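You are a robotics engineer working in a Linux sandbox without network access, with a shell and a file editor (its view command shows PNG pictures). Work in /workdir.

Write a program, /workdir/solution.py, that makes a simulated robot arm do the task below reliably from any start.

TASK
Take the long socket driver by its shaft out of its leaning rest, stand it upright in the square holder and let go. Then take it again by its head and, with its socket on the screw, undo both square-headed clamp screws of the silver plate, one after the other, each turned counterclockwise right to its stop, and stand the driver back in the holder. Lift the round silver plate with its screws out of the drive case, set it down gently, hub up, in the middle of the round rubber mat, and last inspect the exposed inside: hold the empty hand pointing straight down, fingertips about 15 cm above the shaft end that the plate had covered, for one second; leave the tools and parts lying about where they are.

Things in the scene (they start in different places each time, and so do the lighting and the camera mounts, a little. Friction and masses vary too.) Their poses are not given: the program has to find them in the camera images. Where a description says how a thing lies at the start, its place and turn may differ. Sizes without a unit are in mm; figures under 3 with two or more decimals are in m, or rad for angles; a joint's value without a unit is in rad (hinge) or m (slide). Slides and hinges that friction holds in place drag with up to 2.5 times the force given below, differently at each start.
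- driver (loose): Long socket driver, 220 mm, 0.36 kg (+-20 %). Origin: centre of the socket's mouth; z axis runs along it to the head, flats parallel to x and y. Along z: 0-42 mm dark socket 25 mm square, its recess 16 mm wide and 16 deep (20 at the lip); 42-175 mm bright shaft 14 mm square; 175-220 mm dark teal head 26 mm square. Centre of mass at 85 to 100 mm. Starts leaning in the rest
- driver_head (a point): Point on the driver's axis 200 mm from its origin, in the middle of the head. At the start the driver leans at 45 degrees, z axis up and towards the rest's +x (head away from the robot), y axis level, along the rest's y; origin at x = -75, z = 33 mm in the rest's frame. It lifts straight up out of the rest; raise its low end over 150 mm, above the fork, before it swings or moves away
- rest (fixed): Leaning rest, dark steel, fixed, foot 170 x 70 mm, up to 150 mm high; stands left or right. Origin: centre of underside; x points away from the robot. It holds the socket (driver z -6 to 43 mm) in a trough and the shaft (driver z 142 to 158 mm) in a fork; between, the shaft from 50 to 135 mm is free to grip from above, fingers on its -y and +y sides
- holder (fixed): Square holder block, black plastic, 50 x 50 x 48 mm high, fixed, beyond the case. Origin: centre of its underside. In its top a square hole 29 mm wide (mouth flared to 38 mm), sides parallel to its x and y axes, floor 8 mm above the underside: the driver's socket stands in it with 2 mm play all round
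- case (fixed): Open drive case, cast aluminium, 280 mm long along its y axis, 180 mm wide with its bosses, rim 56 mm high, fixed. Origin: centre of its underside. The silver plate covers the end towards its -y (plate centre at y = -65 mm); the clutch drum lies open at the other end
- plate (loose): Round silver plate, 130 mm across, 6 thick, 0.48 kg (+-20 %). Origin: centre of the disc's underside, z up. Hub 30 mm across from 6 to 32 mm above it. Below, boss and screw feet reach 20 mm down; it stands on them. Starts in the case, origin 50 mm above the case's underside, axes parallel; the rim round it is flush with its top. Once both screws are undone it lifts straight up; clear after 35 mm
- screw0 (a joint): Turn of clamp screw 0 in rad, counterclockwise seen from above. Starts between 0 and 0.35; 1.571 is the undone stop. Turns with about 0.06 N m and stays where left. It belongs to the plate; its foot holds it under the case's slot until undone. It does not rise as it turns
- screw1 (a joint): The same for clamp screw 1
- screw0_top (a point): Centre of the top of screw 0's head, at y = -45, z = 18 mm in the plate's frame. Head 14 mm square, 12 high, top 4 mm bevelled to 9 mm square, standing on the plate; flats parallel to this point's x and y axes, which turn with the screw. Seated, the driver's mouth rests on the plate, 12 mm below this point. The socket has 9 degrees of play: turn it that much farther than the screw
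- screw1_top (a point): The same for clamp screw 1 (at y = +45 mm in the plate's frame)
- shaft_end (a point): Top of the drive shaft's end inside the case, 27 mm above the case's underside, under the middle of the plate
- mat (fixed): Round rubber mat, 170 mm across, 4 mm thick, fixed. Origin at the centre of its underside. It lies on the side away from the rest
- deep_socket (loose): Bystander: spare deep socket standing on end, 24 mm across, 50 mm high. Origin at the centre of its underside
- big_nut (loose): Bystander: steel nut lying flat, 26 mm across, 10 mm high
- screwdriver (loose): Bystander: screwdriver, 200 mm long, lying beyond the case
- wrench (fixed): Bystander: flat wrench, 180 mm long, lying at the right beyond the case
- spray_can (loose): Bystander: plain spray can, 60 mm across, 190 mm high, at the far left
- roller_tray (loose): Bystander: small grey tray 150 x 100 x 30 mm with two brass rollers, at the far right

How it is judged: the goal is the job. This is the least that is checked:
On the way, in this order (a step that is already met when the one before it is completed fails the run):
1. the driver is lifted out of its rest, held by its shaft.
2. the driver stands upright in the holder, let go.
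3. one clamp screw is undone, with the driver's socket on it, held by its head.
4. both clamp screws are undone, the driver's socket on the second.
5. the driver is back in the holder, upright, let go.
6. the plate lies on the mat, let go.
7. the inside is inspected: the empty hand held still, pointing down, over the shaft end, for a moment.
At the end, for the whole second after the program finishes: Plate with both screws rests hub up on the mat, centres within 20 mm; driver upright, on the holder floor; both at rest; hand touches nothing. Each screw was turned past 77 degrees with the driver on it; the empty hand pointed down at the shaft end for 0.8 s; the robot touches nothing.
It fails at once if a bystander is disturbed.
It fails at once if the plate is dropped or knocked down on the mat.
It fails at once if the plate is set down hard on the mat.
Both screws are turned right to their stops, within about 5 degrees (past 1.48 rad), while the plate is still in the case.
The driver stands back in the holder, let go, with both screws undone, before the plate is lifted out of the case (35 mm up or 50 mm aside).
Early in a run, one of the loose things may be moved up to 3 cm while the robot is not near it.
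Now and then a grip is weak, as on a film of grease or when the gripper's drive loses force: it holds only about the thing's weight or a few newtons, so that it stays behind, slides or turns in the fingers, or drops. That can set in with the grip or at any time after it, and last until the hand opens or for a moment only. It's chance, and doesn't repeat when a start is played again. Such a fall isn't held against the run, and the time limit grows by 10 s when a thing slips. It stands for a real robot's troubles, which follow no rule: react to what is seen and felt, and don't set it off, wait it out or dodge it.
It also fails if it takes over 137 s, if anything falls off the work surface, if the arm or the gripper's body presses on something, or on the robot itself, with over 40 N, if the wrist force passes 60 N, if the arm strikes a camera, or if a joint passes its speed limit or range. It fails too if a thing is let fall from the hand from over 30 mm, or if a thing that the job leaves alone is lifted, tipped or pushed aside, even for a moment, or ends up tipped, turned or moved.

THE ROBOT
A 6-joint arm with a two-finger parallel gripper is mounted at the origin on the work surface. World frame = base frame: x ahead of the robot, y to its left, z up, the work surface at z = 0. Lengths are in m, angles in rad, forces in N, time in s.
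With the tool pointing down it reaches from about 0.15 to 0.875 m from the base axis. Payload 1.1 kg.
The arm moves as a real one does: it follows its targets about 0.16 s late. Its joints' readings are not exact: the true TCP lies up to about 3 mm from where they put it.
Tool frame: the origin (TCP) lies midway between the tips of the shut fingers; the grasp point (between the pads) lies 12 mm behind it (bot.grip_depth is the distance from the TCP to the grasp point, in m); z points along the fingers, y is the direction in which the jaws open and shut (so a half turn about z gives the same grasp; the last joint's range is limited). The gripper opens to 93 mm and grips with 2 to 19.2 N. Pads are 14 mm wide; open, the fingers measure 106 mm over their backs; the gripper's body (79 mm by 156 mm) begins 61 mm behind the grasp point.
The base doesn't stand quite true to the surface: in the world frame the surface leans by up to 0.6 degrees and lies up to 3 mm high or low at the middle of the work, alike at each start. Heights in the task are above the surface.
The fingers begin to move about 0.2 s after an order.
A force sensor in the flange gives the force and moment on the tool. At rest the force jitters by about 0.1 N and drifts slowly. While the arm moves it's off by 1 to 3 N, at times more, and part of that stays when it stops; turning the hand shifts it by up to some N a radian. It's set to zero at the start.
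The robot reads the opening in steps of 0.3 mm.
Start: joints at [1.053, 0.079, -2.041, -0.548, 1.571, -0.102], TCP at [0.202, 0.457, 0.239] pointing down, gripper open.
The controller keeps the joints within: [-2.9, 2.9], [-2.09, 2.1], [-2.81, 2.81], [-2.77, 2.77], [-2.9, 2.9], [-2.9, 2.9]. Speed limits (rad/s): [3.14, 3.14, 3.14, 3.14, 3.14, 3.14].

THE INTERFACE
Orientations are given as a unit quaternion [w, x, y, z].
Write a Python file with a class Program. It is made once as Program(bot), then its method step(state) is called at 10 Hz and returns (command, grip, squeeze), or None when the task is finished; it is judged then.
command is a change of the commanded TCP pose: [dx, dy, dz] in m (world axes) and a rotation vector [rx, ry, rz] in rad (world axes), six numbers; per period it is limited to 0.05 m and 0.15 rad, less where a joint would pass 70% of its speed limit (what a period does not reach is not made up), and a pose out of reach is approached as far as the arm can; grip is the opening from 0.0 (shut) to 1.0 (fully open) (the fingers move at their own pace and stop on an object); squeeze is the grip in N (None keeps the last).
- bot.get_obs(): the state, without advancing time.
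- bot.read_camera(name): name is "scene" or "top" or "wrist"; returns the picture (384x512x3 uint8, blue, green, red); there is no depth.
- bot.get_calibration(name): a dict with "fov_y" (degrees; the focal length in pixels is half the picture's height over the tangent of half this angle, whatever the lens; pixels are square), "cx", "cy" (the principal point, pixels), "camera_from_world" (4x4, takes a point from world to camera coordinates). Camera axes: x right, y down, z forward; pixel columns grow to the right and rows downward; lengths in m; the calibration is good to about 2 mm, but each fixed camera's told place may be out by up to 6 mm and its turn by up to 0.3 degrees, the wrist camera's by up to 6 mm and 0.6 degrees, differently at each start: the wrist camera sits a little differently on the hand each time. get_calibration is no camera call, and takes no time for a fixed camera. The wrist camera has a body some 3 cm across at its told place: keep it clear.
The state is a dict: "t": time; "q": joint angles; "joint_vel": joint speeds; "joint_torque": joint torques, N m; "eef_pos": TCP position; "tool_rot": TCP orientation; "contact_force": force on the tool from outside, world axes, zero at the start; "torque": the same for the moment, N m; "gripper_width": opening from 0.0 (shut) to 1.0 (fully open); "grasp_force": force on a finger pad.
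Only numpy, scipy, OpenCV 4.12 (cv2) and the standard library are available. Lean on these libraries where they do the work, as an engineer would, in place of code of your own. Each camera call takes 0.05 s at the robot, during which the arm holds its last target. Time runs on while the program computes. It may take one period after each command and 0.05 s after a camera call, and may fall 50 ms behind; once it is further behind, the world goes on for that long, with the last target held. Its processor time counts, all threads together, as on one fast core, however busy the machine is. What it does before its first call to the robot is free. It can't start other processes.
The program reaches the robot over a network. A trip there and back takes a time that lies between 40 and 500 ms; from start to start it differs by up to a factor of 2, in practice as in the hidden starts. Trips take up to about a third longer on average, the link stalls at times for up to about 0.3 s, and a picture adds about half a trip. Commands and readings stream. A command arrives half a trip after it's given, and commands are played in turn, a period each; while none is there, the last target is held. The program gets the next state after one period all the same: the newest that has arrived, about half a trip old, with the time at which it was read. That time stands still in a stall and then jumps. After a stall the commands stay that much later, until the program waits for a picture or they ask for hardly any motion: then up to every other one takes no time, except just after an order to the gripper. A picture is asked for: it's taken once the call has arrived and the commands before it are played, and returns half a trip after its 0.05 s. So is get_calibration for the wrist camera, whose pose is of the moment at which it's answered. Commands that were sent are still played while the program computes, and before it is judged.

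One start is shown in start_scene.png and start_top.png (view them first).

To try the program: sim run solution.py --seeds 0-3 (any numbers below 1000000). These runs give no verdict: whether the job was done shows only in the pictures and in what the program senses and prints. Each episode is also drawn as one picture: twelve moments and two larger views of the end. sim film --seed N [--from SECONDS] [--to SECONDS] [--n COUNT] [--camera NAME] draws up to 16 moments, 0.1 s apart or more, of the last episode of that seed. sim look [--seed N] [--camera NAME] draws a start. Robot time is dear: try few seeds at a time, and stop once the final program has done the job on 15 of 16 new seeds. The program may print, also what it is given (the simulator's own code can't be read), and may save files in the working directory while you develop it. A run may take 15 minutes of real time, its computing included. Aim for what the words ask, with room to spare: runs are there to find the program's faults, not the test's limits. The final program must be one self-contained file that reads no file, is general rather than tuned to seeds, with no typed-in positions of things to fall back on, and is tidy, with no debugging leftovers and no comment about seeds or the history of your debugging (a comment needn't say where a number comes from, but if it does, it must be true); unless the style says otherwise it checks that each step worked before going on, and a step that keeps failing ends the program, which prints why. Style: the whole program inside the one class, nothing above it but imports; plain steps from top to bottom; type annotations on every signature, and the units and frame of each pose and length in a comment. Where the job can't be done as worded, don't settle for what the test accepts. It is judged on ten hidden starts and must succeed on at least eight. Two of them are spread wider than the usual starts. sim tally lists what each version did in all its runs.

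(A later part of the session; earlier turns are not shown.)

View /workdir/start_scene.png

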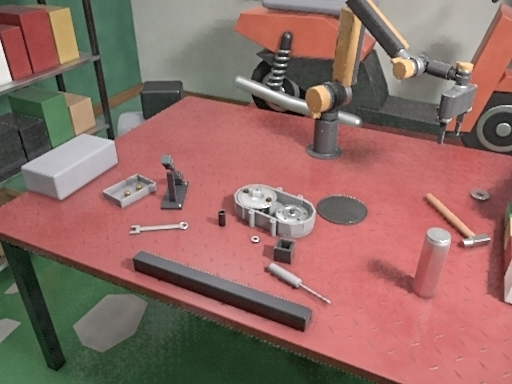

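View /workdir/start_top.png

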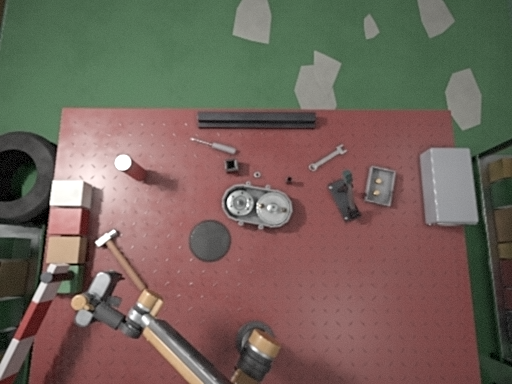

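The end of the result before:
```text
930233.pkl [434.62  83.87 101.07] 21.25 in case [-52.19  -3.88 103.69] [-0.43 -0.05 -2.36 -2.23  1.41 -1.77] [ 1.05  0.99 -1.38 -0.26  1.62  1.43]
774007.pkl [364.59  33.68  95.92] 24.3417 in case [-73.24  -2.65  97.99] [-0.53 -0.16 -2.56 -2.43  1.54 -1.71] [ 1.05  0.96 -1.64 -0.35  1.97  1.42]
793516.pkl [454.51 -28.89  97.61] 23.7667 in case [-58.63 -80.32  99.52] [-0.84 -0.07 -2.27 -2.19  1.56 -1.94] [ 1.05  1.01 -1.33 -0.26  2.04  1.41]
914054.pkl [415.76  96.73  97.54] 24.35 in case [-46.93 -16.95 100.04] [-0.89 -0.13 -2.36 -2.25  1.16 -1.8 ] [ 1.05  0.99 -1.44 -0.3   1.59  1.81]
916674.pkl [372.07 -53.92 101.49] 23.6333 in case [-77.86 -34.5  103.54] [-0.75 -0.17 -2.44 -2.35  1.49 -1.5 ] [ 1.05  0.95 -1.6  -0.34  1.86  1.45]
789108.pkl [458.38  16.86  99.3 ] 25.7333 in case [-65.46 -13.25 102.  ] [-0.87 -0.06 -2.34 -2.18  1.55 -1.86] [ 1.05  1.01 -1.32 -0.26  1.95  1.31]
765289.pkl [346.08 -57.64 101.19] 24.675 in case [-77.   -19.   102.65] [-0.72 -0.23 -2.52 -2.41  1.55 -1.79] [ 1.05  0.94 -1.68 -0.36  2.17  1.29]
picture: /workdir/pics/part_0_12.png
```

View /workdir/pics/part_0_12.png

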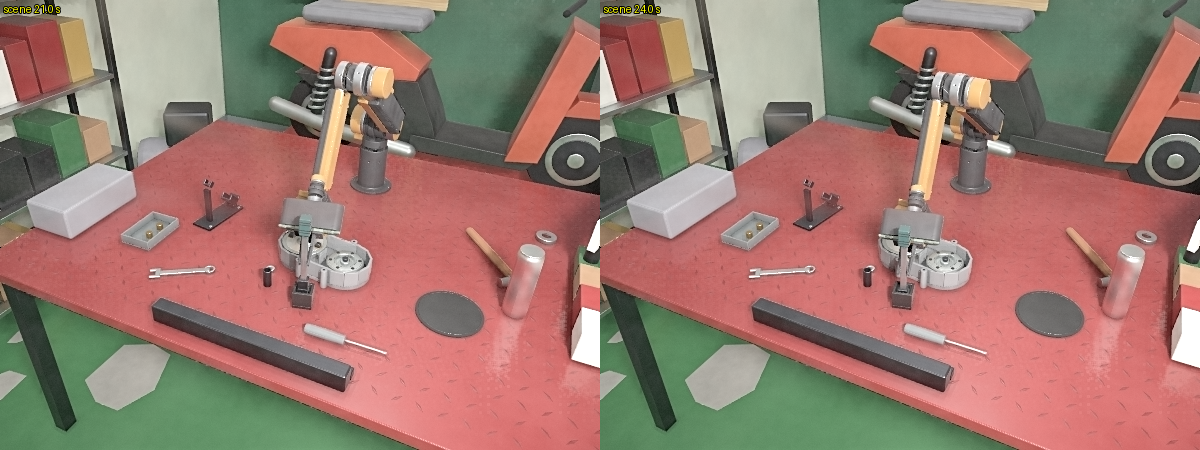

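```bash
cd /workdir; cat > solution.py <<'E'
import itertools
from collections.abc import Callable, Generator, Sequence
from types import SimpleNamespace
from typing import Any

import cv2
import numpy as np
from scipy.optimize import least_squares
from scipy.spatial.transform import Rotation


class Program:
    """Undoes the silver plate with the socket driver, lays it on the mat and inspects the case.

    Things are located by fitting edge models to pictures: roughly in the fixed cameras, then
    closely in the wrist camera just before they are touched.

    Lengths are in m, angles in rad, forces in N and torques in N m; only the edge models are
    written in mm. A pose is a 4x4 matrix in the world frame unless a comment names another frame.
    An offset is (x, y, z, rx, ry, rz): a shift and a rotation vector in the moved thing's own frame.
    """

    Steps = Generator[np.ndarray, None, Any]  # yields one motion command per period
    View = SimpleNamespace  # a picture with its lens and the state of the hand

    OPENING = 0.093  # m between the pads, fully open
    SQUEEZE = 19.2  # N
    WEAK = 14.0  # N on a pad; less than this is a weak grip
    WIDTH = {"shaft": 0.014, "head": 0.026, "hub": 0.030}  # m across each gripped part
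    HEAD_GRIP = 0.194  # m, z of the grasp point in the driver's frame
    SCREW_Y = (-0.045, 0.045)  # m, plate frame
    SEEN = 0.62  # share of a model's edges that a picture must show
    TRIES = 4

    class Setback(Exception):
        """A step did not work and may be tried again."""

    def __init__(self, bot: Any) -> None:
        self.bot = bot
        self.build_models()
        self.plate_in_case = self.frame(0, -0.065, 0.050)  # m, case frame
        self.driver_in_rest = self.frame(-0.075, 0, 0.033, ry=np.pi / 4)  # m, rest frame
        self.lens: dict[str, dict] = {}
        self.pose: dict[str, np.ndarray] = {}  # world frame; "camera" is in the tool frame
        self.screw_turn = [0.0, 0.0]  # rad, plate frame
        self.undone = [False, False]
        self.driver_located = False
        self.grip: str | None = None  # the part in the fingers
        self.in_hand = np.eye(4)  # pose of the held thing, tool frame
        self.gap = self.OPENING  # m, ordered opening
        self.state = bot.get_obs()
        self.target = self.tool()  # ordered pose of the TCP
        self.plan = self.job()

    def step(self, state: dict) -> tuple[np.ndarray, float, float] | None:
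        self.state = state
        try:
            return next(self.plan), self.gap / self.OPENING, self.SQUEEZE
        except StopIteration:
            print("Done.")
        except RuntimeError as reason:
            print(f"Stopped: {reason}.")
        return None

    # ------------------------------------------------------------------ the job

    def job(self) -> Steps:
        self.survey()
        yield from self.attempt("calibrating the wrist camera", self.calibrate)
        yield from self.attempt("standing the driver in the holder", self.stand_driver)
        yield from self.undo_screws()
        yield from self.attempt("moving the plate to the mat", self.move_plate)
        yield from self.attempt("inspecting the inside", self.inspect)

    def undo_screws(self) -> Steps:
        yield from self.attempt("undoing screw 1", self.undo, 1)
        yield from self.attempt("undoing screw 0", self.undo, 0)
        yield from self.attempt("putting the driver back", self.stand_driver)

    def attempt(self, title: str, action: Callable[..., Steps], *arguments: int) -> Steps:
        """Run a step, and run it again after a setback; each step starts from whatever state it finds."""
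        for _ in range(self.TRIES):
            try:
                return (yield from action(*arguments))
            except self.Setback as setback:
                print(f"{self.state['t']:.1f} s, {title}: {setback}")
        raise RuntimeError(f"{title} failed {self.TRIES} times")

    # ------------------------------------------------------------------ 1: find the things

    def survey(self) -> None:
        """Place case, mat, holder and rest to about 1 cm from the two fixed cameras."""
        self.lens = {name: self.bot.get_calibration(name) for name in ("top", "scene", "wrist")}
        self.state = self.bot.get_obs()
        self.told_camera = np.linalg.inv(self.lens["wrist"]["camera_from_world"] @ self.tool())  # tool frame
        self.pose["camera"] = self.told_camera
        views = [self.picture("top"), self.picture("scene")]

        poses = self.candidates(views[0], 0.056, 0.055, range(-180, 180, 6))
        edges = np.concatenate([self.edges["rim"], self.carry(self.plate_in_case, self.edges["plate"])])
        case = self.pick("case", poses, self.agreement(views, edges, poses))

        poses = self.off_case(self.candidates(views[0], 0.004, 0.055, [0]), 0.13)
        mat = self.pick("mat", poses, self.agreement(views, self.edges["mat"], poses))

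        poses = self.off_case(self.candidates(views[0], 0.048, 0.012, range(-45, 45, 10)), 0.09)
        beyond_case = (poses[:, 0, 3] > case[0, 3] + 0.05) & (np.abs(poses[:, 1, 3] - case[1, 3]) < 0.25)  # m
        edges = np.concatenate([self.square(25, 48), self.square(16, 44)])
        self.pick("holder", poses[beyond_case], self.agreement(views, edges, poses[beyond_case]))

        poses = self.off_case(self.candidates(views[0], 0.006, 0.012, range(-75, 76, 5)), 0.10)
        poses = poses[(poses[:, 1, 3] - case[1, 3]) * (mat[1, 3] - case[1, 3]) < 0]  # across the case from the mat
        edges = np.concatenate([self.edges["rest"], self.carry(self.driver_in_rest, self.edges["driver"][::4])])
        heads = (poses @ self.driver_in_rest @ [0, 0, 0.2, 1])[:, :3]  # m, world
        rest = self.pick("rest", poses, self.agreement(views, edges, poses) + self.teal(views, heads, 1.5))
        self.pose["driver"] = rest @ self.driver_in_rest

    def calibrate(self) -> Steps:
        """Find the wrist camera's true mount from the fingers and from the case seen at two turns of the hand."""
        x, y, _ = 0.7 * self.pose["case"][:3, 3] + 0.3 * self.pose["holder"][:3, 3]  # m, world
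        yield from self.rise(0.26)
        views = []
        for turn in (1.4, -1.4):
            yield from self.move(self.hand(x, y, 0.26, np.arctan2(y, x) + turn))
            views.append((yield from self.look()))

        self.pose["camera"] = self.told_camera
        shifts = self.grid((0.009, 0.009, 0.009, 0, 0, 0), 0.001)  # tool frame
        scores = sum(self.agreement([view], self.edges["fingers"], view.tool @ shifts) for view in views)
        self.pose["camera"] = np.linalg.inv(shifts[np.argmax(scores)]) @ self.told_camera
        self.search(views, "case", self.grid((0.026, 0.026, 0.004, 0, 0, 0.1), 0.002, 0.016), 1.5)
        slack = {"camera": (0.004, 0.004, 0.004, 0.008, 0.008, 0.008), "case": (0.01, 0.01, 0.003, 0.006, 0.006, 0.05)}
        if self.fit(views, ("case", "fingers"), slack, {"camera": self.told_camera}) < self.SEEN:
            raise self.Setback("the case and the fingers do not match their models")

        self.pose["holder"] = self.on_surface(self.pose["holder"])
        self.search(views, "holder", self.grid((0.024, 0.024, 0, 0, 0, 0.35), 0.001, 0.05))
        if self.refine(views, "holder", (0.005, 0.005, 0.0005, 0.002, 0.002, 0.1)) < 0.5:
            raise self.Setback("the holder does not match its model")

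        self.pose["plate"] = self.pose["case"] @ self.plate_in_case
        self.screw_turn = [self.read_screw(views, index, 0.05, 0.30) for index in (0, 1)]

    # ------------------------------------------------------------------ 2: stand the driver in the holder

    def stand_driver(self) -> Steps:
        if self.grip is None:
            yield from self.find_driver()
            if self.driver_in_holder():
                return
            yield from (self.take_head() if self.lean("driver") < 0.2 else self.take_shaft())
        yield from self.put_in_holder()
        yield from self.find_driver()
        if not self.driver_in_holder():
            raise self.Setback("the driver does not stand in the holder")

    def driver_in_holder(self) -> bool:
        mouth = (np.linalg.inv(self.pose["holder"]) @ self.pose["driver"])[:3, 3]  # m, holder frame
        return self.lean("driver") < 0.06 and np.abs(mouth - [0, 0, 0.008]).max() < 0.01

    def find_driver(self) -> Steps:
        """Measure the driver where it last stood or leant, and seek it if it is not there."""
        if self.driver_located:
            return
        self.gap = self.OPENING
        driver, rest = self.pose["driver"], self.pose["rest"]
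        if self.lean("driver") < 0.2:
            x, y, z = (driver @ self.frame(z=0.26))[:3, 3]  # m, world: 4 cm above the head
            yaw = self.yaw(driver) + self.quarter_turn(driver, np.arctan2(y, x))
            if self.target[2, 3] < z - 0.02:
                yield from self.move(self.hand(*self.target[:2, 3], z, yaw), turn=1.1)
            yield from self.move(self.hand(x, y, z, yaw))
            views = [(yield from self.look())]
            self.search(views, "driver", self.grid((0.007, 0.007, 0, 0, 0, 0.18), 0.0005, 0.03))
            support = self.refine(views, "driver", (0.002, 0.002, 0.0003, 0.005, 0.005, 0.1))
        else:
            yield from self.rise(0.24)
            yield from self.move(self.hand(*rest[:2, 3], 0.24, self.yaw(rest), 0.07))
            views = [(yield from self.look())]
            self.pose["driver"] = self.shifted(rest, z=self.pose["case"][2, 3]) @ self.driver_in_rest
            self.search(views, "driver", self.grid((0.024, 0.024, 0, 0, 0, 0.16), 0.002, 0.016), 2.0, rest)
            self.search(views, "driver", self.grid((0.004, 0.002, 0.003, 0, 0, 0.02), 0.0007, 0.007), 1.0, rest)
            support = self.refine(views, "driver", (0.002, 0.002, 0.002, 0.015, 0.005, 0.015))
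        head = self.carry(self.pose["driver"], np.array([[0, 0, 0.219]]))  # m, world
        if support < self.SEEN or self.teal(views, head, 3.0)[0] < 0.05:
            yield from self.seek_driver()
        self.driver_located = True

    def seek_driver(self) -> Steps:
        """Find a fallen driver: first its teal head, then the direction in which the shaft runs from it."""
        yield from self.rise(0.30)
        views = [(yield from self.look()), self.picture("top"), self.picture("scene")]
        spots = (self.shifted(self.pose["case"], z=0.11) @ self.grid((0.4, 0.55, 0.1, 0, 0, 0), 0.012))[:, :3, 3]  # m, world
        x, y, _ = spots[np.argmax(self.teal(views[:1], spots, 4.0) + 2 * self.teal(views[1:], spots, 1.5))]
        views = []
        for side in (-1, 1):
            yield from self.move(self.hand(x - 0.03, y + 0.03 * side, 0.29, np.arctan2(y, x) + 0.8 * side))
            views.append((yield from self.look()))
        spots = (self.frame(x, y, 0.11) @ self.grid((0.08, 0.08, 0.104, 0, 0, 0), 0.004))[:, :3, 3]  # m, world
        scores = self.teal(views, spots, 7.0, 1.0)
        head = spots[scores > scores.max() - 0.1 * abs(scores.max())].mean(0)  # m, world

        angles = itertools.product(range(0, 360, 3), range(0, 115, 4), (0, 45))  # deg: heading, lean, roll
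        poses = np.tile(self.frame(*head), (120 * 29 * 2, 1, 1))
        poses[:, :3, :3] = Rotation.from_euler("ZYZ", list(angles), degrees=True).as_matrix()
        poses = poses @ self.frame(z=-0.2)
        poses = poses[(poses[:, 2, 3] > -0.01) & (poses[:, 2, 3] < 0.12)]  # m: the mouth rests on something
        scores = self.agreement(views, self.edges["driver"], poses, 2.5)
        guesses = []
        for _ in range(5):
            self.pose["driver"] = poses[np.argmax(scores)]
            scores[poses[:, :3, 2] @ self.pose["driver"][:3, 2] > 0.985] = -1
            for size in (1.0, 0.5):
                middle = self.pose["driver"] @ self.frame(z=0.15)
                span = np.multiply((0.006, 0.006, 0.009, 0.06, 0.06, 0), size)
                self.search(views, "driver", self.grid(span, 0.003 * size, 0.03 * size), 2 * size, middle)
                score = self.search(views, "driver", self.grid((0.001, 0.001, 0, 0, 0, 0.78), 0.001, 0.13))
            guesses.append((score, self.pose["driver"]))
        self.pose["driver"] = max(guesses, key=lambda guess: guess[0])[1]
        if scores.size == 0 or self.refine(views, "driver", (0.003, 0.003, 0.003, 0.02, 0.02, 0.1)) < 0.55:
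            raise self.Setback("the driver is not to be seen")

    def take_shaft(self) -> Steps:
        """Grip the shaft from above, slanting towards the socket, and lift the low end above the fork."""
        turns = [self.pose["driver"] @ self.frame(rz=quarter * np.pi / 2) for quarter in range(4)]
        driver = self.pose["driver"] = min(turns, key=lambda pose: pose[2, 0])  # y level, x downwards
        lying = np.clip(self.lean("driver") / (np.pi / 4) - 1, 0, 1)  # 0 in the rest, 1 flat on the surface
        slant = 0.82 + 0.15 * lying  # rad between hand and driver; a small one keeps the wrist clear of the case
        grasp = driver @ self.frame(z=0.105, ry=-slant) @ self.frame(rx=np.pi)
        grasp = grasp @ self.frame(z=self.bot.grip_depth - 0.004 * lying)
        if abs(self.wrist_turn(grasp)) > 2.8:
            raise RuntimeError("the driver lies at a heading that the last joint cannot reach")
        self.gap = 0.045
        x, y = grasp[:2, 3]  # m, world
        if abs(self.wrist_turn(grasp) - self.wrist_turn(self.target)) > 2.0:
            yield from self.move(self.hand(x, y, 0.26, np.arctan2(y, x) - self.wrist_turn(grasp) / 2))
        yield from self.move(self.shifted(grasp, z=0.04 + 0.08 * lying), 0.25, 1.0)
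        yield from self.move(self.shifted(grasp, z=0.02), 0.12)
        yield from self.move(grasp, 0.05)
        yield from self.close("driver", "shaft")
        yield from self.move(self.shifted(self.target, z=0.025), 0.06)
        low_end = min(self.carried()[2, 3], (self.carried() @ self.frame(z=0.22))[2, 3])  # m, world z
        yield from self.move(self.shifted(self.target, z=0.18 - low_end), 0.2)
        if abs(self.wrist_turn(self.target)) > 1.2:
            halfway = self.frame(*self.target[:3, 3], rz=self.wrist_turn(self.target) / 2)
            halfway[:3, :3] = halfway[:3, :3] @ self.target[:3, :3]
            yield from self.move(halfway, turn=1.0)

    def take_head(self) -> Steps:
        """Grip the standing driver's head and lift its mouth above the plate's hub."""
        yield from self.grip_head()
        yield from self.move(self.shifted(self.target, z=0.105 - self.carried()[2, 3]), 0.12)

    def grip_head(self) -> Steps:
        driver = self.pose["driver"]
        self.pose["driver"] = driver @ self.frame(rz=self.quarter_turn(driver, self.yaw(self.target)))
        self.gap = 0.05
        yield from self.move(self.pose["driver"] @ self.frame(z=self.HEAD_GRIP - self.bot.grip_depth, rx=np.pi), 0.12)
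        yield from self.close("driver", "head")

    def put_in_holder(self) -> Steps:
        x, y = self.pose["holder"][:2, 3]  # m, world
        quarter = self.quarter_turn(self.pose["holder"] @ np.linalg.inv(self.in_hand), np.arctan2(y, x))
        seat = self.frame(z=0.008, rz=quarter)  # the standing driver, holder frame
        if self.grip == "shaft":
            # The fingers hide the holder from straight above, so both are measured from short of it.
            aside = 0.08 if self.carried()[1, 3] > y else -0.12  # m, towards where the driver comes from
            back = self.pose["holder"][:3, :3] @ self.frame(rz=-quarter * 0)[:3, :3] @ [-0.13, aside, 0.165]
            yield from self.carry_to(self.shifted(self.pose["holder"] @ seat, *back))
            view = yield from self.look()
            self.measure_held(view)
            self.measure_fixed(view, "holder")
            yield from self.carry_to(self.shifted(self.pose["holder"] @ seat, z=0.15))
            yield from self.carry_to(self.shifted(self.pose["holder"] @ seat, z=0.05), 0.2)
        else:
            yield from self.carry_to(self.shifted(self.pose["holder"] @ seat, z=0.095))
            yield from self.align("holder", seat, 0.052)
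        yield from self.insert(self.pose["holder"] @ seat, 0.030)
        yield from self.release()
        yield from self.move(self.target @ self.frame(z=-0.06))

    # ------------------------------------------------------------------ 3: undo the screws

    def undo(self, index: int) -> Steps:
        if self.undone[index]:
            return
        if self.grip is None:
            yield from self.find_driver()
        if self.grip == "shaft" or (self.grip is None and self.lean("driver") >= 0.2):
            yield from self.stand_driver()
        if self.grip is None:
            yield from self.take_head()

        # With the hand along the plate's x axis the driver hides neither the hub nor the other screw.
        plate = self.pose["plate"]
        quarter = self.quarter_turn(plate, np.arctan2(plate[1, 3], plate[0, 3]) - 0.3)
        first_turn = self.screw_turn[index] is not None
        if not first_turn:
            yield from self.carry_to(plate @ self.frame(-0.04, 0, 0.055, rz=quarter))
            view = yield from self.look()
            self.measure_fixed(view, "plate")
            self.screw_turn[index] = self.read_screw([view], index, 0.0, np.pi / 2)
        start = self.screw_turn[index] if self.screw_turn[index] < 1.45 else 0.0
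        quarter -= np.pi / 2 * (start > np.pi / 4)
        seat = self.frame(0, self.SCREW_Y[index], 0.006, rz=start + quarter)  # the seated driver, plate frame
        yield from self.carry_to(self.shifted(self.pose["plate"] @ seat, z=0.047))
        yield from self.align("plate", seat, 0.020)
        yield from self.insert(self.pose["plate"] @ seat, 0.005)
        yield from self.renew_weak_grip()

        self.screw_turn[index] = None
        self.undone[index] = yield from self.turn_to_stop(np.pi / 2 - start, 0.9 if first_turn else 0.3)
        yield from self.renew_weak_grip()
        yield from self.move(self.shifted(self.target, z=0.047), 0.08)
        if not self.undone[index]:
            raise self.Setback("the screw was not felt to reach its stop")

    def turn_to_stop(self, angle: float, rate: float) -> Steps:
        """Turn a screw by angle (rad) at rate (rad/s), plus the play of socket and plate, then unload the socket."""
        origin, free = self.tool(), self.state["torque"][2]
        seated, widest = self.carried(), 0.0
        turning = itertools.chain(self.carry_to(seated @ self.frame(rz=angle + 0.15), turn=rate),
                                  self.carry_to(seated @ self.frame(rz=angle + 0.42), turn=0.3))
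        for command in turning:
            yield command
            widest = max(widest, self.width())
            turned = abs(Rotation.from_matrix(origin[:3, :3].T @ self.tool()[:3, :3]).magnitude())
            if free - self.state["torque"][2] > 0.33 + 0.25 * turned:  # the sensor's zero wanders as the hand turns
                angle = max(turned - 0.35, 0.0)
                break
        yield from self.settle()
        pushing, risen = self.state["torque"][2], self.tool()[2, 3] - origin[2, 3]
        widest = max(widest, self.width())
        yield from self.carry_to(seated @ self.frame(rz=angle + 0.04), turn=0.8)
        yield from self.settle()
        self.pose["driver"] = self.tool() @ self.in_hand
        print("turn", np.round([free, pushing, self.state["torque"][2], risen * 1e3, widest * 1e3], 3))
        return self.state["torque"][2] - pushing > 0.11 and risen < 0.003 and widest < self.WIDTH["head"] + 0.003

    def renew_weak_grip(self) -> Steps:
        """While the driver stands on a screw, take it afresh if the grip is weak or has slid."""
        if self.state["grasp_force"] < self.WEAK or self.in_hand[2, 3] > self.HEAD_GRIP - self.bot.grip_depth + 0.008:
            print(f"{self.state['t']:.1f} s: renewing a weak grip")
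            yield from self.release()
            yield from self.grip_head()

    def read_screw(self, views: Sequence[View], index: int, low: float, high: float) -> float:
        """The turn of a screw's head between low and high (rad, plate frame) that best fits the pictures."""
        turns = np.arange(low, high + 0.01, 0.02)
        tops = np.array([self.pose["plate"] @ self.frame(0, self.SCREW_Y[index], 0.018, rz=turn) for turn in turns])
        return float(turns[np.argmax(self.agreement(views, self.edges["screw"], tops, 0.5))])

    # ------------------------------------------------------------------ 4: plate to the mat, and inspect

    def move_plate(self) -> Steps:
        if not all(self.undone):
            yield from self.undo_screws()
        if self.grip is None:
            view = yield from self.find_plate()
            if self.plate_on_mat():
                return
            yield from self.take_plate(view)
        yield from self.lay_plate()
        yield from self.find_plate()
        if not self.plate_on_mat():
            raise self.Setback("the plate does not lie in the middle of the mat")

    def plate_on_mat(self) -> bool:
        origin = (np.linalg.inv(self.pose["mat"]) @ self.pose["plate"])[:3, 3]  # m, mat frame
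        return self.lean("plate") < 0.1 and np.linalg.norm(origin - [0, 0, 0.024]) < 0.012

    def plate_in_place(self) -> bool:
        return np.linalg.norm((self.pose["case"] @ self.plate_in_case - self.pose["plate"])[:3, 3]) < 0.01  # m

    def plate_grasp(self, height: float) -> np.ndarray:
        """The hand on the plate's axis at height (m, plate frame), its jaws clear of both screws."""
        plate = self.pose["plate"]
        hands = [plate @ self.frame(z=height, rz=turn) @ self.frame(rx=np.pi) for turn in (-np.pi / 2, np.pi / 2)]
        return min(hands, key=lambda hand: abs(self.wrist_turn(hand) - 0.8))

    def find_plate(self) -> Steps:
        """Measure the plate from above where it last was, and seek it nearby if it is not there."""
        self.gap = self.OPENING
        x, y, z = self.pose["plate"][:3, 3]  # m, world
        yaw = self.yaw(self.plate_grasp(0))
        if np.linalg.norm(self.target[:2, 3] - [x, y]) > 0.03:
            yield from self.rise(0.25)
            yield from self.move(self.hand(x, y, self.target[2, 3], yaw))
        yield from self.move(self.hand(x, y, max(z + 0.07, 0.12), yaw), 0.3)
        view = yield from self.look()
        if self.measure_fixed(view, "plate", 0.003) > 0.75:
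            return view
        yield from self.move(self.hand(x, y, 0.25, yaw))
        view = yield from self.look()
        self.pose["plate"] = self.frame(x, y, 0.05)
        self.search([view], "disc", self.grid((0.13, 0.13, 0.04, 0, 0, 0), 0.004), 2.5)
        self.search([view], "disc", self.grid((0.008, 0.008, 0.016, 0.5, 0.5, 0), 0.002, 0.1), 1.5)
        self.search([view], "plate", self.grid((0.002, 0.002, 0, 0, 0, np.pi / 2), 0.001, 0.03))
        self.refine([view], "plate", (0.003, 0.003, 0.005, 0.1, 0.1, 0.05))
        yield from self.move(self.hand(*self.pose["plate"][:2, 3], 0.15, self.yaw(self.plate_grasp(0))), 0.3)
        views = [view, (yield from self.look())]
        self.search(views, "plate", self.grid((0.003, 0.003, 0.005, 0.1, 0.1, 0), 0.001, 0.033))
        if self.refine(views, "plate", (0.003, 0.003, 0.005, 0.1, 0.1, 0.05)) < self.SEEN or self.lean("plate") > 0.6:
            raise self.Setback("the plate is not to be seen hub up")
        return views[1]

    def take_plate(self, view: View) -> Steps:
        if self.plate_in_place():
            turns = [self.read_screw([view], index, -np.pi / 4, np.pi / 4) for index in (0, 1)]
            print("screws", np.round(np.degrees(turns), 1))
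            self.undone = [abs(turn) < 0.09 for turn in turns]
            if not all(self.undone):
                yield from self.rise(0.27)
                raise self.Setback("a screw is short of its stop")
        self.gap = 0.055
        yield from self.move(self.plate_grasp(0.045), 0.15)
        yield from self.move(self.plate_grasp(0.012), 0.08)
        free = self.state["contact_force"][2]
        yield from self.close("plate", "hub")
        yield from self.move(self.shifted(self.target, z=0.010), 0.03)
        yield from self.settle()
        if free - self.state["contact_force"][2] > 15:
            yield from self.move(self.shifted(self.target, z=-0.010), 0.03)
            yield from self.release()
            yield from self.rise(0.27)
            self.undone = [False, False]
            raise self.Setback("the plate is still held by a screw")
        yield from self.move(self.shifted(self.target, z=0.02), 0.05)
        yield from self.move(self.shifted(self.target, z=max(0.105 - self.carried()[2, 3], 0.0)), 0.1)

    def lay_plate(self) -> Steps:
        """Carry the plate round the standing driver and lower it until the mat takes its weight."""
        here, (x, y) = self.carried(), self.pose["mat"][:2, 3]  # m, world
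        holder_x, holder_y = self.pose["holder"][:2, 3]  # m, world
        if (here[1, 3] - holder_y) * (y - holder_y) < 0 and max(x, here[0, 3]) > holder_x - 0.15:
            yield from self.carry_to(self.shifted(here, min(holder_x - 0.17 - here[0, 3], 0.0), holder_y - here[1, 3]))
        turn = np.arctan2(y, x) - np.clip(self.wrist_turn(self.target), -1.6, 1.6) - self.yaw(self.target)
        seat = self.frame(x, y, self.pose["case"][2, 3] + 0.024, rz=self.yaw(here) + turn)  # the plate on the mat
        yield from self.carry_to(self.shifted(seat, z=here[2, 3] - seat[2, 3]))
        yield from self.carry_to(self.shifted(seat, z=0.04), 0.15)
        view = yield from self.look()

        self.pose["plate"] = self.carried()
        pads = view.tool @ self.frame(z=-self.bot.grip_depth)
        self.search([view], "plate", self.grid((0.003, 0, 0.015, 0, 0.15, 0), 0.001, 0.03), 1.5, pads)
        if self.refine([view], "plate", (0.002, 0.002, 0.002, 0.03, 0.03, 0.05)) > self.SEEN:
            self.in_hand = np.linalg.inv(view.tool) @ self.pose["plate"]
        self.pose["mat"] = known = self.frame(x, y, self.pose["case"][2, 3])
        self.search([view], "mat", self.grid((0.016, 0.016, 0, 0, 0, 0), 0.001))
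        if self.refine([view], "mat", (0.005, 0.005, 0.0005, 0, 0, 0)) < self.SEEN:
            self.pose["mat"] = known
        seat[:2, 3] = self.pose["mat"][:2, 3]

        yield from self.carry_to(self.shifted(seat, z=0.007), 0.05)
        yield from self.settle()
        free = self.state["contact_force"][2]
        while self.state["contact_force"][2] - free < 2.5:
            if self.carried()[2, 3] < seat[2, 3] - 0.012:
                yield from self.carry_to(self.shifted(seat, z=0.04), 0.05)
                raise self.Setback("the mat was not felt")
            yield self.command(self.shifted(self.target, z=-0.0004))
        print("mat", round(1e3 * (self.tool() @ self.in_hand - seat)[2, 3], 1))
        yield from self.move(self.shifted(self.target, z=self.tool()[2, 3] - self.target[2, 3]), 0.03)
        self.pose["plate"] = self.carried()
        yield from self.release()

    def inspect(self) -> Steps:
        x, y, z = (self.pose["case"] @ self.frame(0, -0.065, 0.027))[:3, 3]  # m, world: the shaft end
        goal = self.hand(x, y, z + 0.15, np.arctan2(y, x))
        yield from self.rise(0.25)
        yield from self.move(self.shifted(goal, z=0.25 - goal[2, 3]))
        yield from self.move(goal, 0.25)
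        yield from self.look()
        start = self.state["t"]
        while self.state["t"] < start + 1.2:
            yield from self.wait(1)
            if np.linalg.norm((self.tool() - goal)[:3, 3]) > 0.008 or self.tool()[2, 2] > -0.999:
                raise self.Setback("the hand is not still over the shaft end")

    # ------------------------------------------------------------------ holding and inserting

    def width(self) -> float:
        """The opening of the fingers in m."""
        return self.state["gripper_width"] * self.OPENING

    def close(self, name: str, part: str) -> Steps:
        self.driver_located = False
        self.gap = 0.0
        yield from self.wait(5)
        yield from self.settle()
        if abs(self.width() - self.WIDTH[part]) > 0.004 or self.state["grasp_force"] < self.WEAK:
            reason = f"poor grip on the {part}: {1000 * self.width():.1f} mm, {self.state['grasp_force']:.1f} N"
            yield from self.release()
            yield from self.move(self.target @ self.frame(z=-0.05), 0.15)
            raise self.Setback(reason)
        self.in_hand = np.linalg.inv(self.tool()) @ self.pose[name]
        self.grip = part

    def check_grip(self) -> None:
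        if self.grip and self.width() < self.WIDTH[self.grip] - 0.006:
            part, self.grip = self.grip, None
            if part == "hub" and np.linalg.norm((self.tool() - self.pose["plate"])[:2, 3]) > 0.02:
                self.pose["plate"] = self.tool() @ self.in_hand
            raise self.Setback(f"the {part} slipped out of the fingers")

    def release(self) -> Steps:
        self.grip = None
        self.gap = 0.055
        yield from self.wait(5)

    def carried(self) -> np.ndarray:
        """The pose of the held thing once the hand has reached its target."""
        return self.target @ self.in_hand

    def carry_to(self, goal: np.ndarray, speed: float = 0.25, turn: float = 1.0) -> Steps:
        """Bring the held thing to a pose."""
        yield from self.move(goal @ np.linalg.inv(self.in_hand), speed, turn, self.in_hand)

    def align(self, name: str, seat: np.ndarray, height: float) -> Steps:
        """Hang the driver height (m) above its seat (in the named thing's frame), both seen in one picture."""
        yield from self.carry_to(self.shifted(self.pose[name] @ seat, z=height), 0.12)
        for _ in range(3):
            view = yield from self.look()
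            self.measure_held(view)
            self.measure_fixed(view, name)
            goal = self.shifted(self.pose[name] @ seat, z=height)
            error = np.linalg.norm((self.carried() - goal)[:3, 3])  # m
            yield from self.carry_to(goal, 0.05)
            if error < 0.004:
                return

    def insert(self, seat: np.ndarray, entry: float) -> Steps:
        """Lower the driver to its seat, with a check entry (m) above it, where it has just gone in."""
        free = self.state["contact_force"][2]
        yield from self.carry_to(self.shifted(seat, z=entry), 0.035)
        for depth in (0.001, 0.003, 0.005, 0.007, None):  # m below the seat
            yield from self.settle()
            push = self.state["contact_force"][2] - free
            above = (self.tool() @ self.in_hand - seat)[2, 3]  # m
            print("insert", self.grip, depth, round(push, 1), round(above * 1e3, 1))
            if push > 2.5 and above < 0.003:
                yield from self.move(self.shifted(self.target, z=self.tool()[2, 3] - self.target[2, 3] + 0.0003))
                self.pose["driver"] = self.carried()
                return
            if push > 12 or depth is None:
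                break
            yield from self.carry_to(self.shifted(seat, z=-depth), 0.04)
        yield from self.move(self.shifted(self.target, z=seat[2, 3] + 0.06 - self.carried()[2, 3]), 0.08)
        raise self.Setback("the socket did not seat")

    def measure_held(self, view: View) -> None:
        """Update the driver's pose in the hand; its height in the fingers is kept unless it has clearly slid."""
        self.check_grip()
        last_stood = self.pose["driver"]
        expected = self.pose["driver"] = view.tool @ self.in_hand
        along = np.linalg.inv(self.in_hand)[2] @ [0, 0, -self.bot.grip_depth, 1]  # m, z of the pads, driver frame
        pads = expected @ self.frame(z=along)
        play = 0.002 * (self.grip == "shaft")  # m along the driver
        steady = self.search([view], "driver", self.grid((0.004, 0, play, 0, 0.07, 0), 0.0005, 0.004), 1.0, pads)
        unslid, self.pose["driver"] = self.pose["driver"], expected
        slides = self.frame(z=-0.025) @ self.grid((0.004, 0, 0.04, 0, 0.24, 0), 0.001, 0.012)
        self.search([view], "driver", slides, 1.5, pads)
        slid = self.search([view], "driver", self.grid((0.002, 0, 0.002, 0, 0.02, 0), 0.0005, 0.004), 1.0, pads)
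        print("held", round(steady, 2), round(slid, 2), np.round(1e3 * (np.linalg.inv(unslid) @ self.pose["driver"])[:3, 3], 1))
        if slid < steady + 0.08:
            self.pose["driver"] = unslid
        if self.refine([view], "driver", (0.003, 0.002, 0.0001 + play, 0.01, 0.02, 0.04)) > 0.5:
            self.in_hand = np.linalg.inv(view.tool) @ self.pose["driver"]
        self.held_now, self.pose["driver"] = self.pose["driver"], last_stood

    def measure_fixed(self, view: View, name: str, slack_z: float = 0.0003) -> float:
        """Update a thing's pose if the picture shows enough of it; slack_z (m) is the doubt in its height."""
        known = self.pose[name]
        self.search([view], name, self.grid((0.007, 0.007, 0, 0, 0, 0.12), 0.0007, 0.02))
        support = self.refine([view], name, (0.003, 0.003, slack_z, 0.001, 0.001, 0.03))
        if support < self.SEEN:
            self.pose[name] = known
        return support

    # ------------------------------------------------------------------ moving

    def tool(self) -> np.ndarray:
        """The pose of the TCP as last read."""
        pose = self.frame(*self.state["eef_pos"])
        pose[:3, :3] = Rotation.from_quat(self.state["tool_rot"], scalar_first=True).as_matrix()
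        return pose

    def command(self, pose: np.ndarray) -> np.ndarray:
        """The command that takes the TCP's target to a pose."""
        self.check_grip()
        turn = Rotation.from_matrix(pose[:3, :3] @ self.target[:3, :3].T).as_rotvec()
        change = np.r_[pose[:3, 3] - self.target[:3, 3], turn]
        self.target = pose
        return change

    def move(self, goal: np.ndarray, speed: float = 0.35, turn: float = 1.35,
             centre: np.ndarray = np.eye(4)) -> Steps:
        """Go to a TCP pose at speed (m/s) and turn (rad/s) at most; centre (tool frame) goes in a straight line."""
        start, end = self.target @ centre, goal @ centre
        shift = end[:3, 3] - start[:3, 3]
        swing = Rotation.from_matrix(start[:3, :3].T @ end[:3, :3]).as_rotvec()
        periods = int(np.ceil(10 * max(np.linalg.norm(shift) / speed, np.linalg.norm(swing) / turn, 0.01)))
        ramp = np.hanning(min(3 + round(periods ** 0.6), 8))[1:-1]
        profile = np.convolve(np.ones(periods), ramp)
        for share in np.cumsum(profile) / profile.sum():
            pose = self.shifted(start @ self.frame(0, 0, 0, *share * swing), *share * shift)
            yield self.command(pose @ np.linalg.inv(centre))

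    def rise(self, height: float) -> Steps:
        """Go straight up to height (m, world z) unless the hand is there already."""
        if self.target[2, 3] < height - 0.005:
            yield from self.move(self.shifted(self.target, z=height - self.target[2, 3]))

    def wait(self, periods: int) -> Steps:
        for _ in range(periods):
            yield np.zeros(6)

    def settle(self) -> Steps:
        """Read the state after all commands have been played: the calibration call is answered only then."""
        yield from self.wait(2)
        self.bot.get_calibration("wrist")
        self.state = self.bot.get_obs()

    def look(self) -> Steps:
        """Take a wrist picture with the arm at rest in free space."""
        for _ in range(self.TRIES):
            yield from self.wait(3)
            view = self.picture("wrist")
            if np.abs(self.state["joint_vel"]).max() < 0.02:
                break
        self.target = view.tool
        return view

    # ------------------------------------------------------------------ poses

    @staticmethod
    def frame(x: float = 0.0, y: float = 0.0, z: float = 0.0,
              rx: float = 0.0, ry: float = 0.0, rz: float = 0.0) -> np.ndarray:
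        """The pose of an offset."""
        pose = np.eye(4)
        pose[:3, :3] = cv2.Rodrigues(np.array([rx, ry, rz], float))[0]
        pose[:3, 3] = x, y, z
        return pose

    @staticmethod
    def frames(offsets: np.ndarray) -> np.ndarray:
        """The poses of an array of offsets."""
        poses = np.tile(np.eye(4), (len(offsets), 1, 1))
        poses[:, :3, :3] = Rotation.from_rotvec(offsets[:, 3:]).as_matrix()
        poses[:, :3, 3] = offsets[:, :3]
        return poses

    def grid(self, span: Sequence[float], shift: float, turn: float = 1.0) -> np.ndarray:
        """The poses of all offsets within +-span, in steps of shift (m) and turn (rad)."""
        axes = [np.linspace(-half, half, 2 * round(half / size) + 1) for half, size in zip(span, [shift] * 3 + [turn] * 3)]
        return self.frames(np.stack(np.meshgrid(*axes), -1).reshape(-1, 6))

    def shifted(self, pose: np.ndarray, x: float = 0.0, y: float = 0.0, z: float = 0.0) -> np.ndarray:
        """A pose moved along the world axes (m)."""
        return self.frame(x, y, z) @ pose

    def hand(self, x: float, y: float, z: float, yaw: float, tilt: float = 0.0) -> np.ndarray:
        """The TCP at a world point (m), pointing down, its x axis heading yaw and its fingers tilted that way (rad)."""
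        return self.frame(x, y, z, rz=yaw) @ self.frame(ry=-tilt) @ self.frame(rx=np.pi)

    @staticmethod
    def yaw(pose: np.ndarray) -> float:
        """The heading of a pose's x axis (rad)."""
        return float(np.arctan2(pose[1, 0], pose[0, 0]))

    def lean(self, name: str) -> float:
        """The angle of a thing's z axis from the vertical (rad)."""
        return float(np.arccos(np.clip(self.pose[name][2, 2], -1, 1)))

    def quarter_turn(self, pose: np.ndarray, heading: float) -> float:
        """The multiple of a quarter turn (rad) that brings a pose's x axis nearest to a heading."""
        return np.pi / 2 * round((heading - self.yaw(pose)) / (np.pi / 2))

    @staticmethod
    def wrist_turn(tool: np.ndarray) -> float:
        """The angle of the last joint (rad) at a TCP pose."""
        x, y, _ = tool[:3, 3] - 0.201 * tool[:3, 2]  # m, world: the wrist, 51 mm left of the arm's plane
        base = np.arctan2(y, x) - np.arcsin(0.051 / np.hypot(x, y))
        zero = np.cross(tool[:3, 2], [-np.sin(base), np.cos(base), 0])
        return float(np.arctan2(-zero @ tool[:3, 1], zero @ tool[:3, 0]))

    @staticmethod
    def carry(pose: np.ndarray, points: np.ndarray) -> np.ndarray:
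        """Points (m) of a pose's own frame in its parent frame."""
        return points @ pose[:3, :3].T + pose[:3, 3]

    def on_surface(self, pose: np.ndarray) -> np.ndarray:
        """A pose set on the plane on which the case stands."""
        relative = np.linalg.inv(self.pose["case"]) @ pose
        return self.pose["case"] @ self.frame(*relative[:2, 3], rz=self.yaw(relative))

    # ------------------------------------------------------------------ edge models
    # Given in mm in the thing's own frame; stored in m as pairs of close points along the edges.

    @staticmethod
    def line(corners: Sequence[Sequence[float]], spacing: float = 3.0) -> np.ndarray:
        samples = []
        for start, end in itertools.pairwise(np.array(corners, float)):
            length = np.linalg.norm(end - start)
            count = max(2, round(length / spacing))
            points = start + np.outer((np.arange(count) + 1) / (count + 1), end - start)
            samples.append(np.stack([points, points + 0.2 * (end - start) / length], 1))
        return np.concatenate(samples) / 1000

    @staticmethod
    def circle(x: float, y: float, z: float, radius: float, count: int) -> np.ndarray:
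        angle = np.linspace(0, 2 * np.pi, count, endpoint=False)[:, None] + [0, 0.02]
        return np.stack([x + radius * np.cos(angle), y + radius * np.sin(angle), np.full_like(angle, z)], -1) / 1000

    def square(self, half: float, z: float, spacing: float = 3.0) -> np.ndarray:
        return self.line([(half * a, half * b, z) for a, b in ((1, 1), (-1, 1), (-1, -1), (1, -1), (1, 1))], spacing)

    def prism(self, half: float, low: float, high: float, spacing: float = 3.0) -> np.ndarray:
        sides = [self.line([(a, b, low), (a, b, high)], spacing) for a in (-half, half) for b in (-half, half)]
        return np.concatenate([self.square(half, low), self.square(half, high), *sides])

    def build_models(self) -> None:
        """Sizes that the task does not give were measured in wrist pictures."""
        arc = np.radians(np.arange(0, 181, 30))
        ends = [self.line([(75.3 * np.cos(a), end * (66 + 75.3 * np.sin(a)), 56) for a in arc], 12) for end in (-1, 1)]
        walls = [self.line([(x, -60, 56), (x, 60, 56)], 12) for x in (-73.1, -66.4, 66.4, 73.1)]
        bosses = [self.circle(x, y, 56.3, radius, 10) for x in (-80.7, 80.7) for y in (49.6, -30) for radius in (3, 8.8)]
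        holes = [self.circle(39.8 * np.cos(a), 67.3 + 39.8 * np.sin(a), 46.4, 4.3, 10) for a in np.arange(6) * np.pi / 3]
        drum = [self.circle(0, 67.3, 46.4, radius, 20) for radius in (29, 50)]
        disc = [self.circle(0, 0, 6, 64.1, 40), self.circle(0, 0, 6, 53.3, 30), self.circle(0, 0, 32.4, 3.9, 20)]
        plate = np.concatenate(disc + [self.circle(0, y, 6.8, 11.3, 20) for y in (-45, 45)])
        fingers = [self.line(corners, spacing) for side in (-1, 1) for corners, spacing in (  # tool frame, fully open
            ([(6, side * 46.2, -0.7), (-5.8, side * 46.2, -0.7), (-5.8, side * 46.2, -44.1)], 1.5),
            ([(-5.8, side * 46.7, -44.1), (-5.8, side * 49.2, -44.1)], 0.6),
            ([(8.2, side * 51.5, -2), (7.9, side * 53.7, -38)], 2))]
        # Square prisms that hide what lies behind them: half width, bottom, top.
        self.solids = {"driver": [(12.5, 0, 42), (7, 42, 175), (12.6, 175.4, 219.5)], "holder": [(25, 0, 48)]}
        self.edges = {
            "case": np.concatenate(bosses + holes + walls + [plate + [0, -0.065, 0.050]]),
            "rim": np.concatenate(ends + walls[::3] + bosses[1::2] + drum),
            "plate": plate,
            "disc": np.concatenate(disc),
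            "screw": np.concatenate([self.square(4.5, 0, 1.5), self.square(7, -4, 1.5), self.square(7, -11)]),
            "holder": np.concatenate([self.prism(25, 0, 48, 6), self.square(18.3, 48)]),
            "mat": self.circle(0, 0, 4, 85, 90),
            "driver": np.concatenate([self.prism(*box, gap) for box, gap in zip(self.solids["driver"], (3, 5, 3))]),
            "rest": self.line([(85, 35, 6), (-85, 35, 6), (-85, -35, 6), (85, -35, 6), (85, 35, 6)], 8),
            "fingers": np.concatenate(fingers)}

    # ------------------------------------------------------------------ vision

    def picture(self, name: str) -> View:
        image = self.bot.read_camera(name)
        self.state = self.bot.get_obs()
        return self.view(name, image)

    def view(self, name: str, image: np.ndarray) -> View:
        """Prepare a picture; its grain holds each pixel's edge direction as a doubled angle, 0 to 1 long."""
        colour = cv2.GaussianBlur(image.astype(np.float32), (0, 0), 0.6)
        du, dv = (cv2.Sobel(colour, cv2.CV_32F, *order, scale=1 / 8) for order in ((1, 0), (0, 1)))
        uu, vv, uv = (cv2.transform(a * b, np.ones((1, 3))) for a, b in ((du, du), (dv, dv), (du, dv)))
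        lens = self.lens[name]
        return self.View(
            name=name, colour=colour, grain=np.dstack([uu - vv, 2 * uv]) / (uu + vv + 60)[..., None],
            redness=(colour[..., 2] - colour[..., 1]) / (colour[..., 2] + colour[..., 1] + 20),
            focal=image.shape[0] / 2 / np.tan(np.radians(lens["fov_y"]) / 2),
            centre=np.array([lens["cx"], lens["cy"]]), tool=self.tool(), gap=self.width(),
            held={"driver": self.tool() @ self.in_hand} if self.grip in ("shaft", "head") else {})

    def camera_from_world(self, view: View) -> np.ndarray:
        if view.name == "wrist":
            return np.linalg.inv(view.tool @ self.pose["camera"])
        return self.lens[view.name]["camera_from_world"]

    def project(self, view: View, pose: np.ndarray, points: np.ndarray) -> np.ndarray:
        """The pixels of points (m) given in a pose's frame."""
        seen = self.carry(self.camera_from_world(view) @ pose, points)
        return view.centre + view.focal * seen[..., :2] / np.maximum(seen[..., 2:], 0.01)

    def placed(self, view: View, name: str) -> np.ndarray:
        return view.tool if name == "fingers" else self.pose[name]

    @staticmethod
    def sample(image: np.ndarray, pixels: np.ndarray) -> np.ndarray:
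        return cv2.remap(image, pixels.astype(np.float32), None, cv2.INTER_LINEAR)

    def visible(self, view: View, name: str) -> np.ndarray:
        """A model's edges that are in a wrist picture, above the gripper's body and behind no solid or finger."""
        edges, pose = self.edges[name], self.placed(view, name)
        pixels = self.project(view, pose, edges[:, 0])
        keep = np.all((pixels > 4) & (pixels < [507, 335]), 1)
        if name == "fingers":
            return edges[keep]
        boxes = []  # frame, lowest and highest corner in it (m), margin (m)
        for other, prisms in self.solids.items():
            base = pose if other == name else view.held.get(other, self.pose[other])
            boxes += [(base, np.array([[-half, -half, low], [half, half, high]]) / 1000,
                       -0.0002 if other == name else 0.002) for half, low, high in prisms]
        for side, (half, back, low, high) in itertools.product(
                (-1, 1), ((0.008, 0.007, -0.045, 0.0), (0.010, 0.018, -0.080, -0.038))):
            inner, outer = side * (view.gap / 2 + 0.001), side * (view.gap / 2 + back)
            boxes.append((view.tool, np.sort([[-half, inner, low], [half, outer, high]], 0), 0.0015))
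        if name == "mat":
            boxes.append((self.pose["plate"], np.array([[-0.06, -0.06, 0], [0.06, 0.06, 0.006]]), 0.002))
        for base, (low, high), margin in boxes:
            eye = np.linalg.inv(self.camera_from_world(view) @ base)[:3, 3]
            rays = self.carry(np.linalg.inv(base) @ pose, edges[:, 0]) - eye + 1e-12
            crossings = np.stack([(low - margin - eye) / rays, (high + margin - eye) / rays])
            enter, leave = crossings.min(0).max(1), crossings.max(0).min(1)
            keep &= (enter > leave) | (enter > 1) | (leave < 0)
        return edges[keep]

    def agreement(self, views: Sequence[View], edges: np.ndarray, poses: np.ndarray, blur: float = 1.0) -> np.ndarray:
        """How well a model's edges run along the pictures' edges (-1 to 1) at each pose; blur is in pixels."""
        scores = np.zeros(len(poses))
        if len(edges) < 10:
            return scores
        edges = np.insert(edges[::len(edges) // 130 + 1], 3, 1, axis=2).astype(np.float32)
        for view in views:
            grain = cv2.GaussianBlur(view.grain, (0, 0), blur)
            lens = np.array([[view.focal, 0, view.centre[0], 0], [0, view.focal, view.centre[1], 0], [0, 0, 1, 0]])
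            projections = (lens @ self.camera_from_world(view) @ poses).astype(np.float32)
            for first in range(0, len(poses), 1000):
                rows = projections[first:first + 1000].reshape(-1, 4)
                ends = [(rows @ edges[:, end].T).reshape(-1, 3, len(edges)) for end in (0, 1)]
                (u, v), (next_u, next_v) = ((end[:, 0] / end[:, 2], end[:, 1] / end[:, 2]) for end in ends)
                du, dv = next_u - u, next_v - v
                seen = cv2.remap(grain, u, v, cv2.INTER_LINEAR)
                along = (seen[..., 0] * (dv * dv - du * du) - seen[..., 1] * 2 * du * dv) / (du * du + dv * dv + 1e-9)
                scores[first:first + 1000] += along.mean(1) / len(views)
        return scores

    def teal(self, views: Sequence[View], points: np.ndarray, blur: float, most: float = 0.2) -> np.ndarray:
        """How teal the pictures are at world points (m), from -most to most; blur is in pixels."""
        scores = np.zeros(len(points))
        for view in views:
            shade = cv2.dilate(cv2.GaussianBlur(np.maximum(-4 * view.redness, -0.2), (0, 0), blur), np.ones((3, 3)))
            u, v = self.project(view, np.eye(4), points).T.round().astype(int)
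            inside = (u >= 0) & (u < 512) & (v >= 0) & (v < 384)
            scores[inside] += np.minimum(shade[v[inside], u[inside]], most) / len(views)
        return scores

    def candidates(self, view: View, height: float, radius: float, yaws: Sequence[float]) -> np.ndarray:
        """Poses on the surface, at yaws (deg), where a grey disc of radius (m) shows at height (m) against the red."""
        cell = 0.006  # m
        xs, ys = np.meshgrid(np.arange(0.1, 0.95, cell), np.arange(-0.7, 0.7, cell))  # m, world
        points = np.stack([xs, ys, np.full_like(xs, height)], -1)
        grey = np.abs(self.sample(view.redness, self.project(view, np.eye(4), points))) < 0.1
        grey = cv2.morphologyEx(grey.astype(np.uint8), cv2.MORPH_CLOSE, np.ones((3, 3)))
        inside = cv2.distanceTransform(grey, cv2.DIST_L2, 5) * cell > radius
        inside &= (xs > 0.2) & (np.hypot(xs, ys) < 0.85) & (np.abs(ys) < 0.6)  # within reach
        offsets = [(x, y, 0, 0, 0, yaw) for x, y, _ in points[inside].tolist() for yaw in np.radians(yaws).tolist()]
        return self.frames(np.reshape(offsets, (-1, 6)))

    def off_case(self, poses: np.ndarray, distance: float) -> np.ndarray:
        """The poses that lie more than distance (m) from the line between the centres of plate and drum."""
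        x, y, _ = self.carry(np.linalg.inv(self.pose["case"]), poses[:, :3, 3]).T  # m, case frame
        return poses[np.hypot(x, y - y.clip(-0.066, 0.066)) > distance]

    def pick(self, name: str, poses: np.ndarray, scores: np.ndarray) -> np.ndarray:
        if len(poses) == 0 or scores.max() < 0.15:
            raise RuntimeError(f"the {name} was not found in the fixed cameras' pictures")
        self.pose[name] = poses[np.argmax(scores)]
        return self.pose[name]

    def search(self, views: Sequence[View], name: str, moves: np.ndarray,
               blur: float = 1.0, pivot: np.ndarray | None = None) -> float:
        """Move a thing by the best of some moves, given in the pivot's frame (else its own); return the score."""
        pivot = self.pose[name] if pivot is None else pivot
        poses = pivot @ moves @ (np.linalg.inv(pivot) @ self.pose[name])
        scores = sum(self.agreement([view], self.visible(view, name), poses, blur) for view in views) / len(views)
        if scores.max() > 0:
            self.pose[name] = poses[np.argmax(scores)]
        return float(scores.max())

    def match(self, view: View, name: str, reach: float) -> tuple[np.ndarray, np.ndarray, np.ndarray, np.ndarray]:
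        """Pair model points with picture edges within reach (pixels): points, pixels, normals and weights."""
        edges = self.visible(view, name)
        if len(edges) == 0:
            return np.zeros((0, 3)), np.zeros((0, 2)), np.zeros((0, 2)), np.zeros(0)
        pixels = self.project(view, self.placed(view, name), edges)
        along = pixels[:, 1] - pixels[:, 0]
        normal = along[:, ::-1] * [1, -1] / (np.linalg.norm(along, axis=1, keepdims=True) + 1e-12)
        offsets = np.arange(-reach - 1, reach + 1.01, 0.5)
        profile = self.sample(view.colour, pixels[:, :1] + offsets[:, None] * normal[:, None])
        slope = np.linalg.norm(profile[:, 2:] - profile[:, :-2], axis=2)
        before, here, after, offsets = slope[:, :-2], slope[:, 1:-1], slope[:, 2:], offsets[2:-2]
        merit = np.sqrt(here) * ((here >= before) & (here > after) & (here > 7)) * np.exp(-(offsets / reach) ** 2)
        best = np.arange(len(edges)), merit.argmax(1)
        found = merit[best] > 0
        shift = offsets[best[1]] + 0.25 * (before - after)[best] / np.minimum((before - 2 * here + after)[best], -1e-6)
        weight = found * np.sqrt(np.minimum(here[best] / 25, 1))
        return edges[:, 0], pixels[:, 0] + (found * shift)[:, None] * normal, normal, weight

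    def refine(self, views: Sequence[View], name: str, slack: Sequence[float]) -> float:
        """Fit one thing's pose, in doubt by the offset slack; return the share of its edges that were found."""
        return self.fit(views, (name,), {name: slack}, {})

    def fit(self, views: Sequence[View], names: Sequence[str], slack: dict[str, Sequence[float]],
            expected: dict[str, np.ndarray]) -> float:
        """Fit the poses in slack to the named models' edges; return the least share of edges found for a model."""
        start = {name: self.pose[name] for name in slack} | expected
        sightings = list(itertools.product(views, names))

        def misfit(values: np.ndarray, matches: list) -> np.ndarray:
            for name, shares in zip(slack, values.reshape(-1, 6)):
                self.pose[name] = start[name] @ self.frame(*shares * slack[name])
            errors = np.concatenate([
                weight * ((self.project(view, self.placed(view, name), points) - pixels) * normal).sum(1)
                for (view, name), (points, pixels, normal, weight) in zip(sightings, matches)])
            return np.r_[errors / (1 + (errors / 0.5) ** 2) ** 0.35, values]  # stray edges count for little

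        values = np.zeros(6 * len(slack))
        for reach in (4.0, 3.0, 2.5, 2.0):
            matches = [self.match(view, name, reach) for view, name in sightings]
            values = least_squares(misfit, values, args=(matches,), max_nfev=6).x
            misfit(values, matches)
        weights = [np.concatenate([self.match(view, name, 1.5)[3] for view in views]) for name in names]
        return min(int(np.count_nonzero(found)) / max(len(found), 25) for found in weights)
E
python3 - <<'E'
s=open('/workdir/solution.py').read()
s=s.replace('''            back = self.pose["holder"][:3, :3] @ self.frame(rz=-quarter * 0)[:3, :3] @ [-0.13, aside, 0.165]
            yield from self.carry_to(self.shifted(self.pose["holder"] @ seat, *back))
''','''            standoff = self.pose["holder"] @ seat @ self.frame(-0.13, aside, 0.165)
            yield from self.carry_to(standoff)
''')
s=s.replace('''        self.pose["plate"] = self.frame(x, y, 0.05)
        self.search([view], "disc", self.grid((0.13, 0.13, 0.04, 0, 0, 0), 0.004), 2.5)
        self.search([view], "disc", self.grid((0.008, 0.008, 0.016, 0.5, 0.5, 0), 0.002, 0.1), 1.5)
''','''        self.pose["plate"] = self.frame(x, y, 0.05)
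        for moves, blur in ((self.grid((0.13, 0.13, 0.04, 0, 0, 0), 0.004), 2.5),
                            (self.grid((0.008, 0.008, 0.016, 0.5, 0.5, 0), 0.002, 0.125), 1.5)):
            poses = self.pose["plate"] @ moves
            self.pose["plate"] = poses[np.argmax(self.agreement([view], self.edges["disc"], poses, blur))]
''')
s=s.replace('''        self.held_now, self.pose["driver"] = self.pose["driver"], last_stood''','''        view.held["driver"], self.pose["driver"] = self.pose["driver"], last_stood''')
open('/workdir/solution.py','w').write(s)
s=open('/workdir/devtail.py').read()
s=s.replace("def fit(s,views,slack,*a,**k):\n        r=_Base.fit(s,views,slack,*a,**k)","def fit(s,views,names,*a,**k):\n        r=_Base.fit(s,views,names,*a,**k)")
s=s.replace("s.V[-1]['after']=dict(s.pose);s.V[-1].setdefault('names',set()).update(r)","s.V[-1].setdefault('after',dict(s.pose)).update({k:s.pose[k] for k in tuple(names)+('camera',) if k in s.pose});s.V[-1].setdefault('names',set()).update(names)")
s=s.replace("{k:(round(v,2),_vec(s.pose[k]) if k in s.pose else '') for k,v in r.items()}","round(r,2),names[0],_vec(s.pose[names[0]])")
s=s.replace("in_hand=s.in_hand.copy(),","in_hand=s.in_hand.copy(),grip=s.grip,")
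open('/workdir/devtail.py','w').write(s)
s=open('/workdir/tl.py').read()
s=s.replace("p.in_hand=V['in_hand'].copy();","p.in_hand=V['in_hand'].copy();p.grip=V.get('grip');")
open('/workdir/tl.py','w').write(s)
E
python3 - <<'E'
import sys;sys.path.insert(0,'/workdir')
from tl import *
R=load(-1)
for st,T,g,w in R['L'][::90]:
    p=Program(Bot(st));print(round(p.wrist_turn(p.tool()),3),round(st['q'][5],3))
E
sh go.sh 10-13
```

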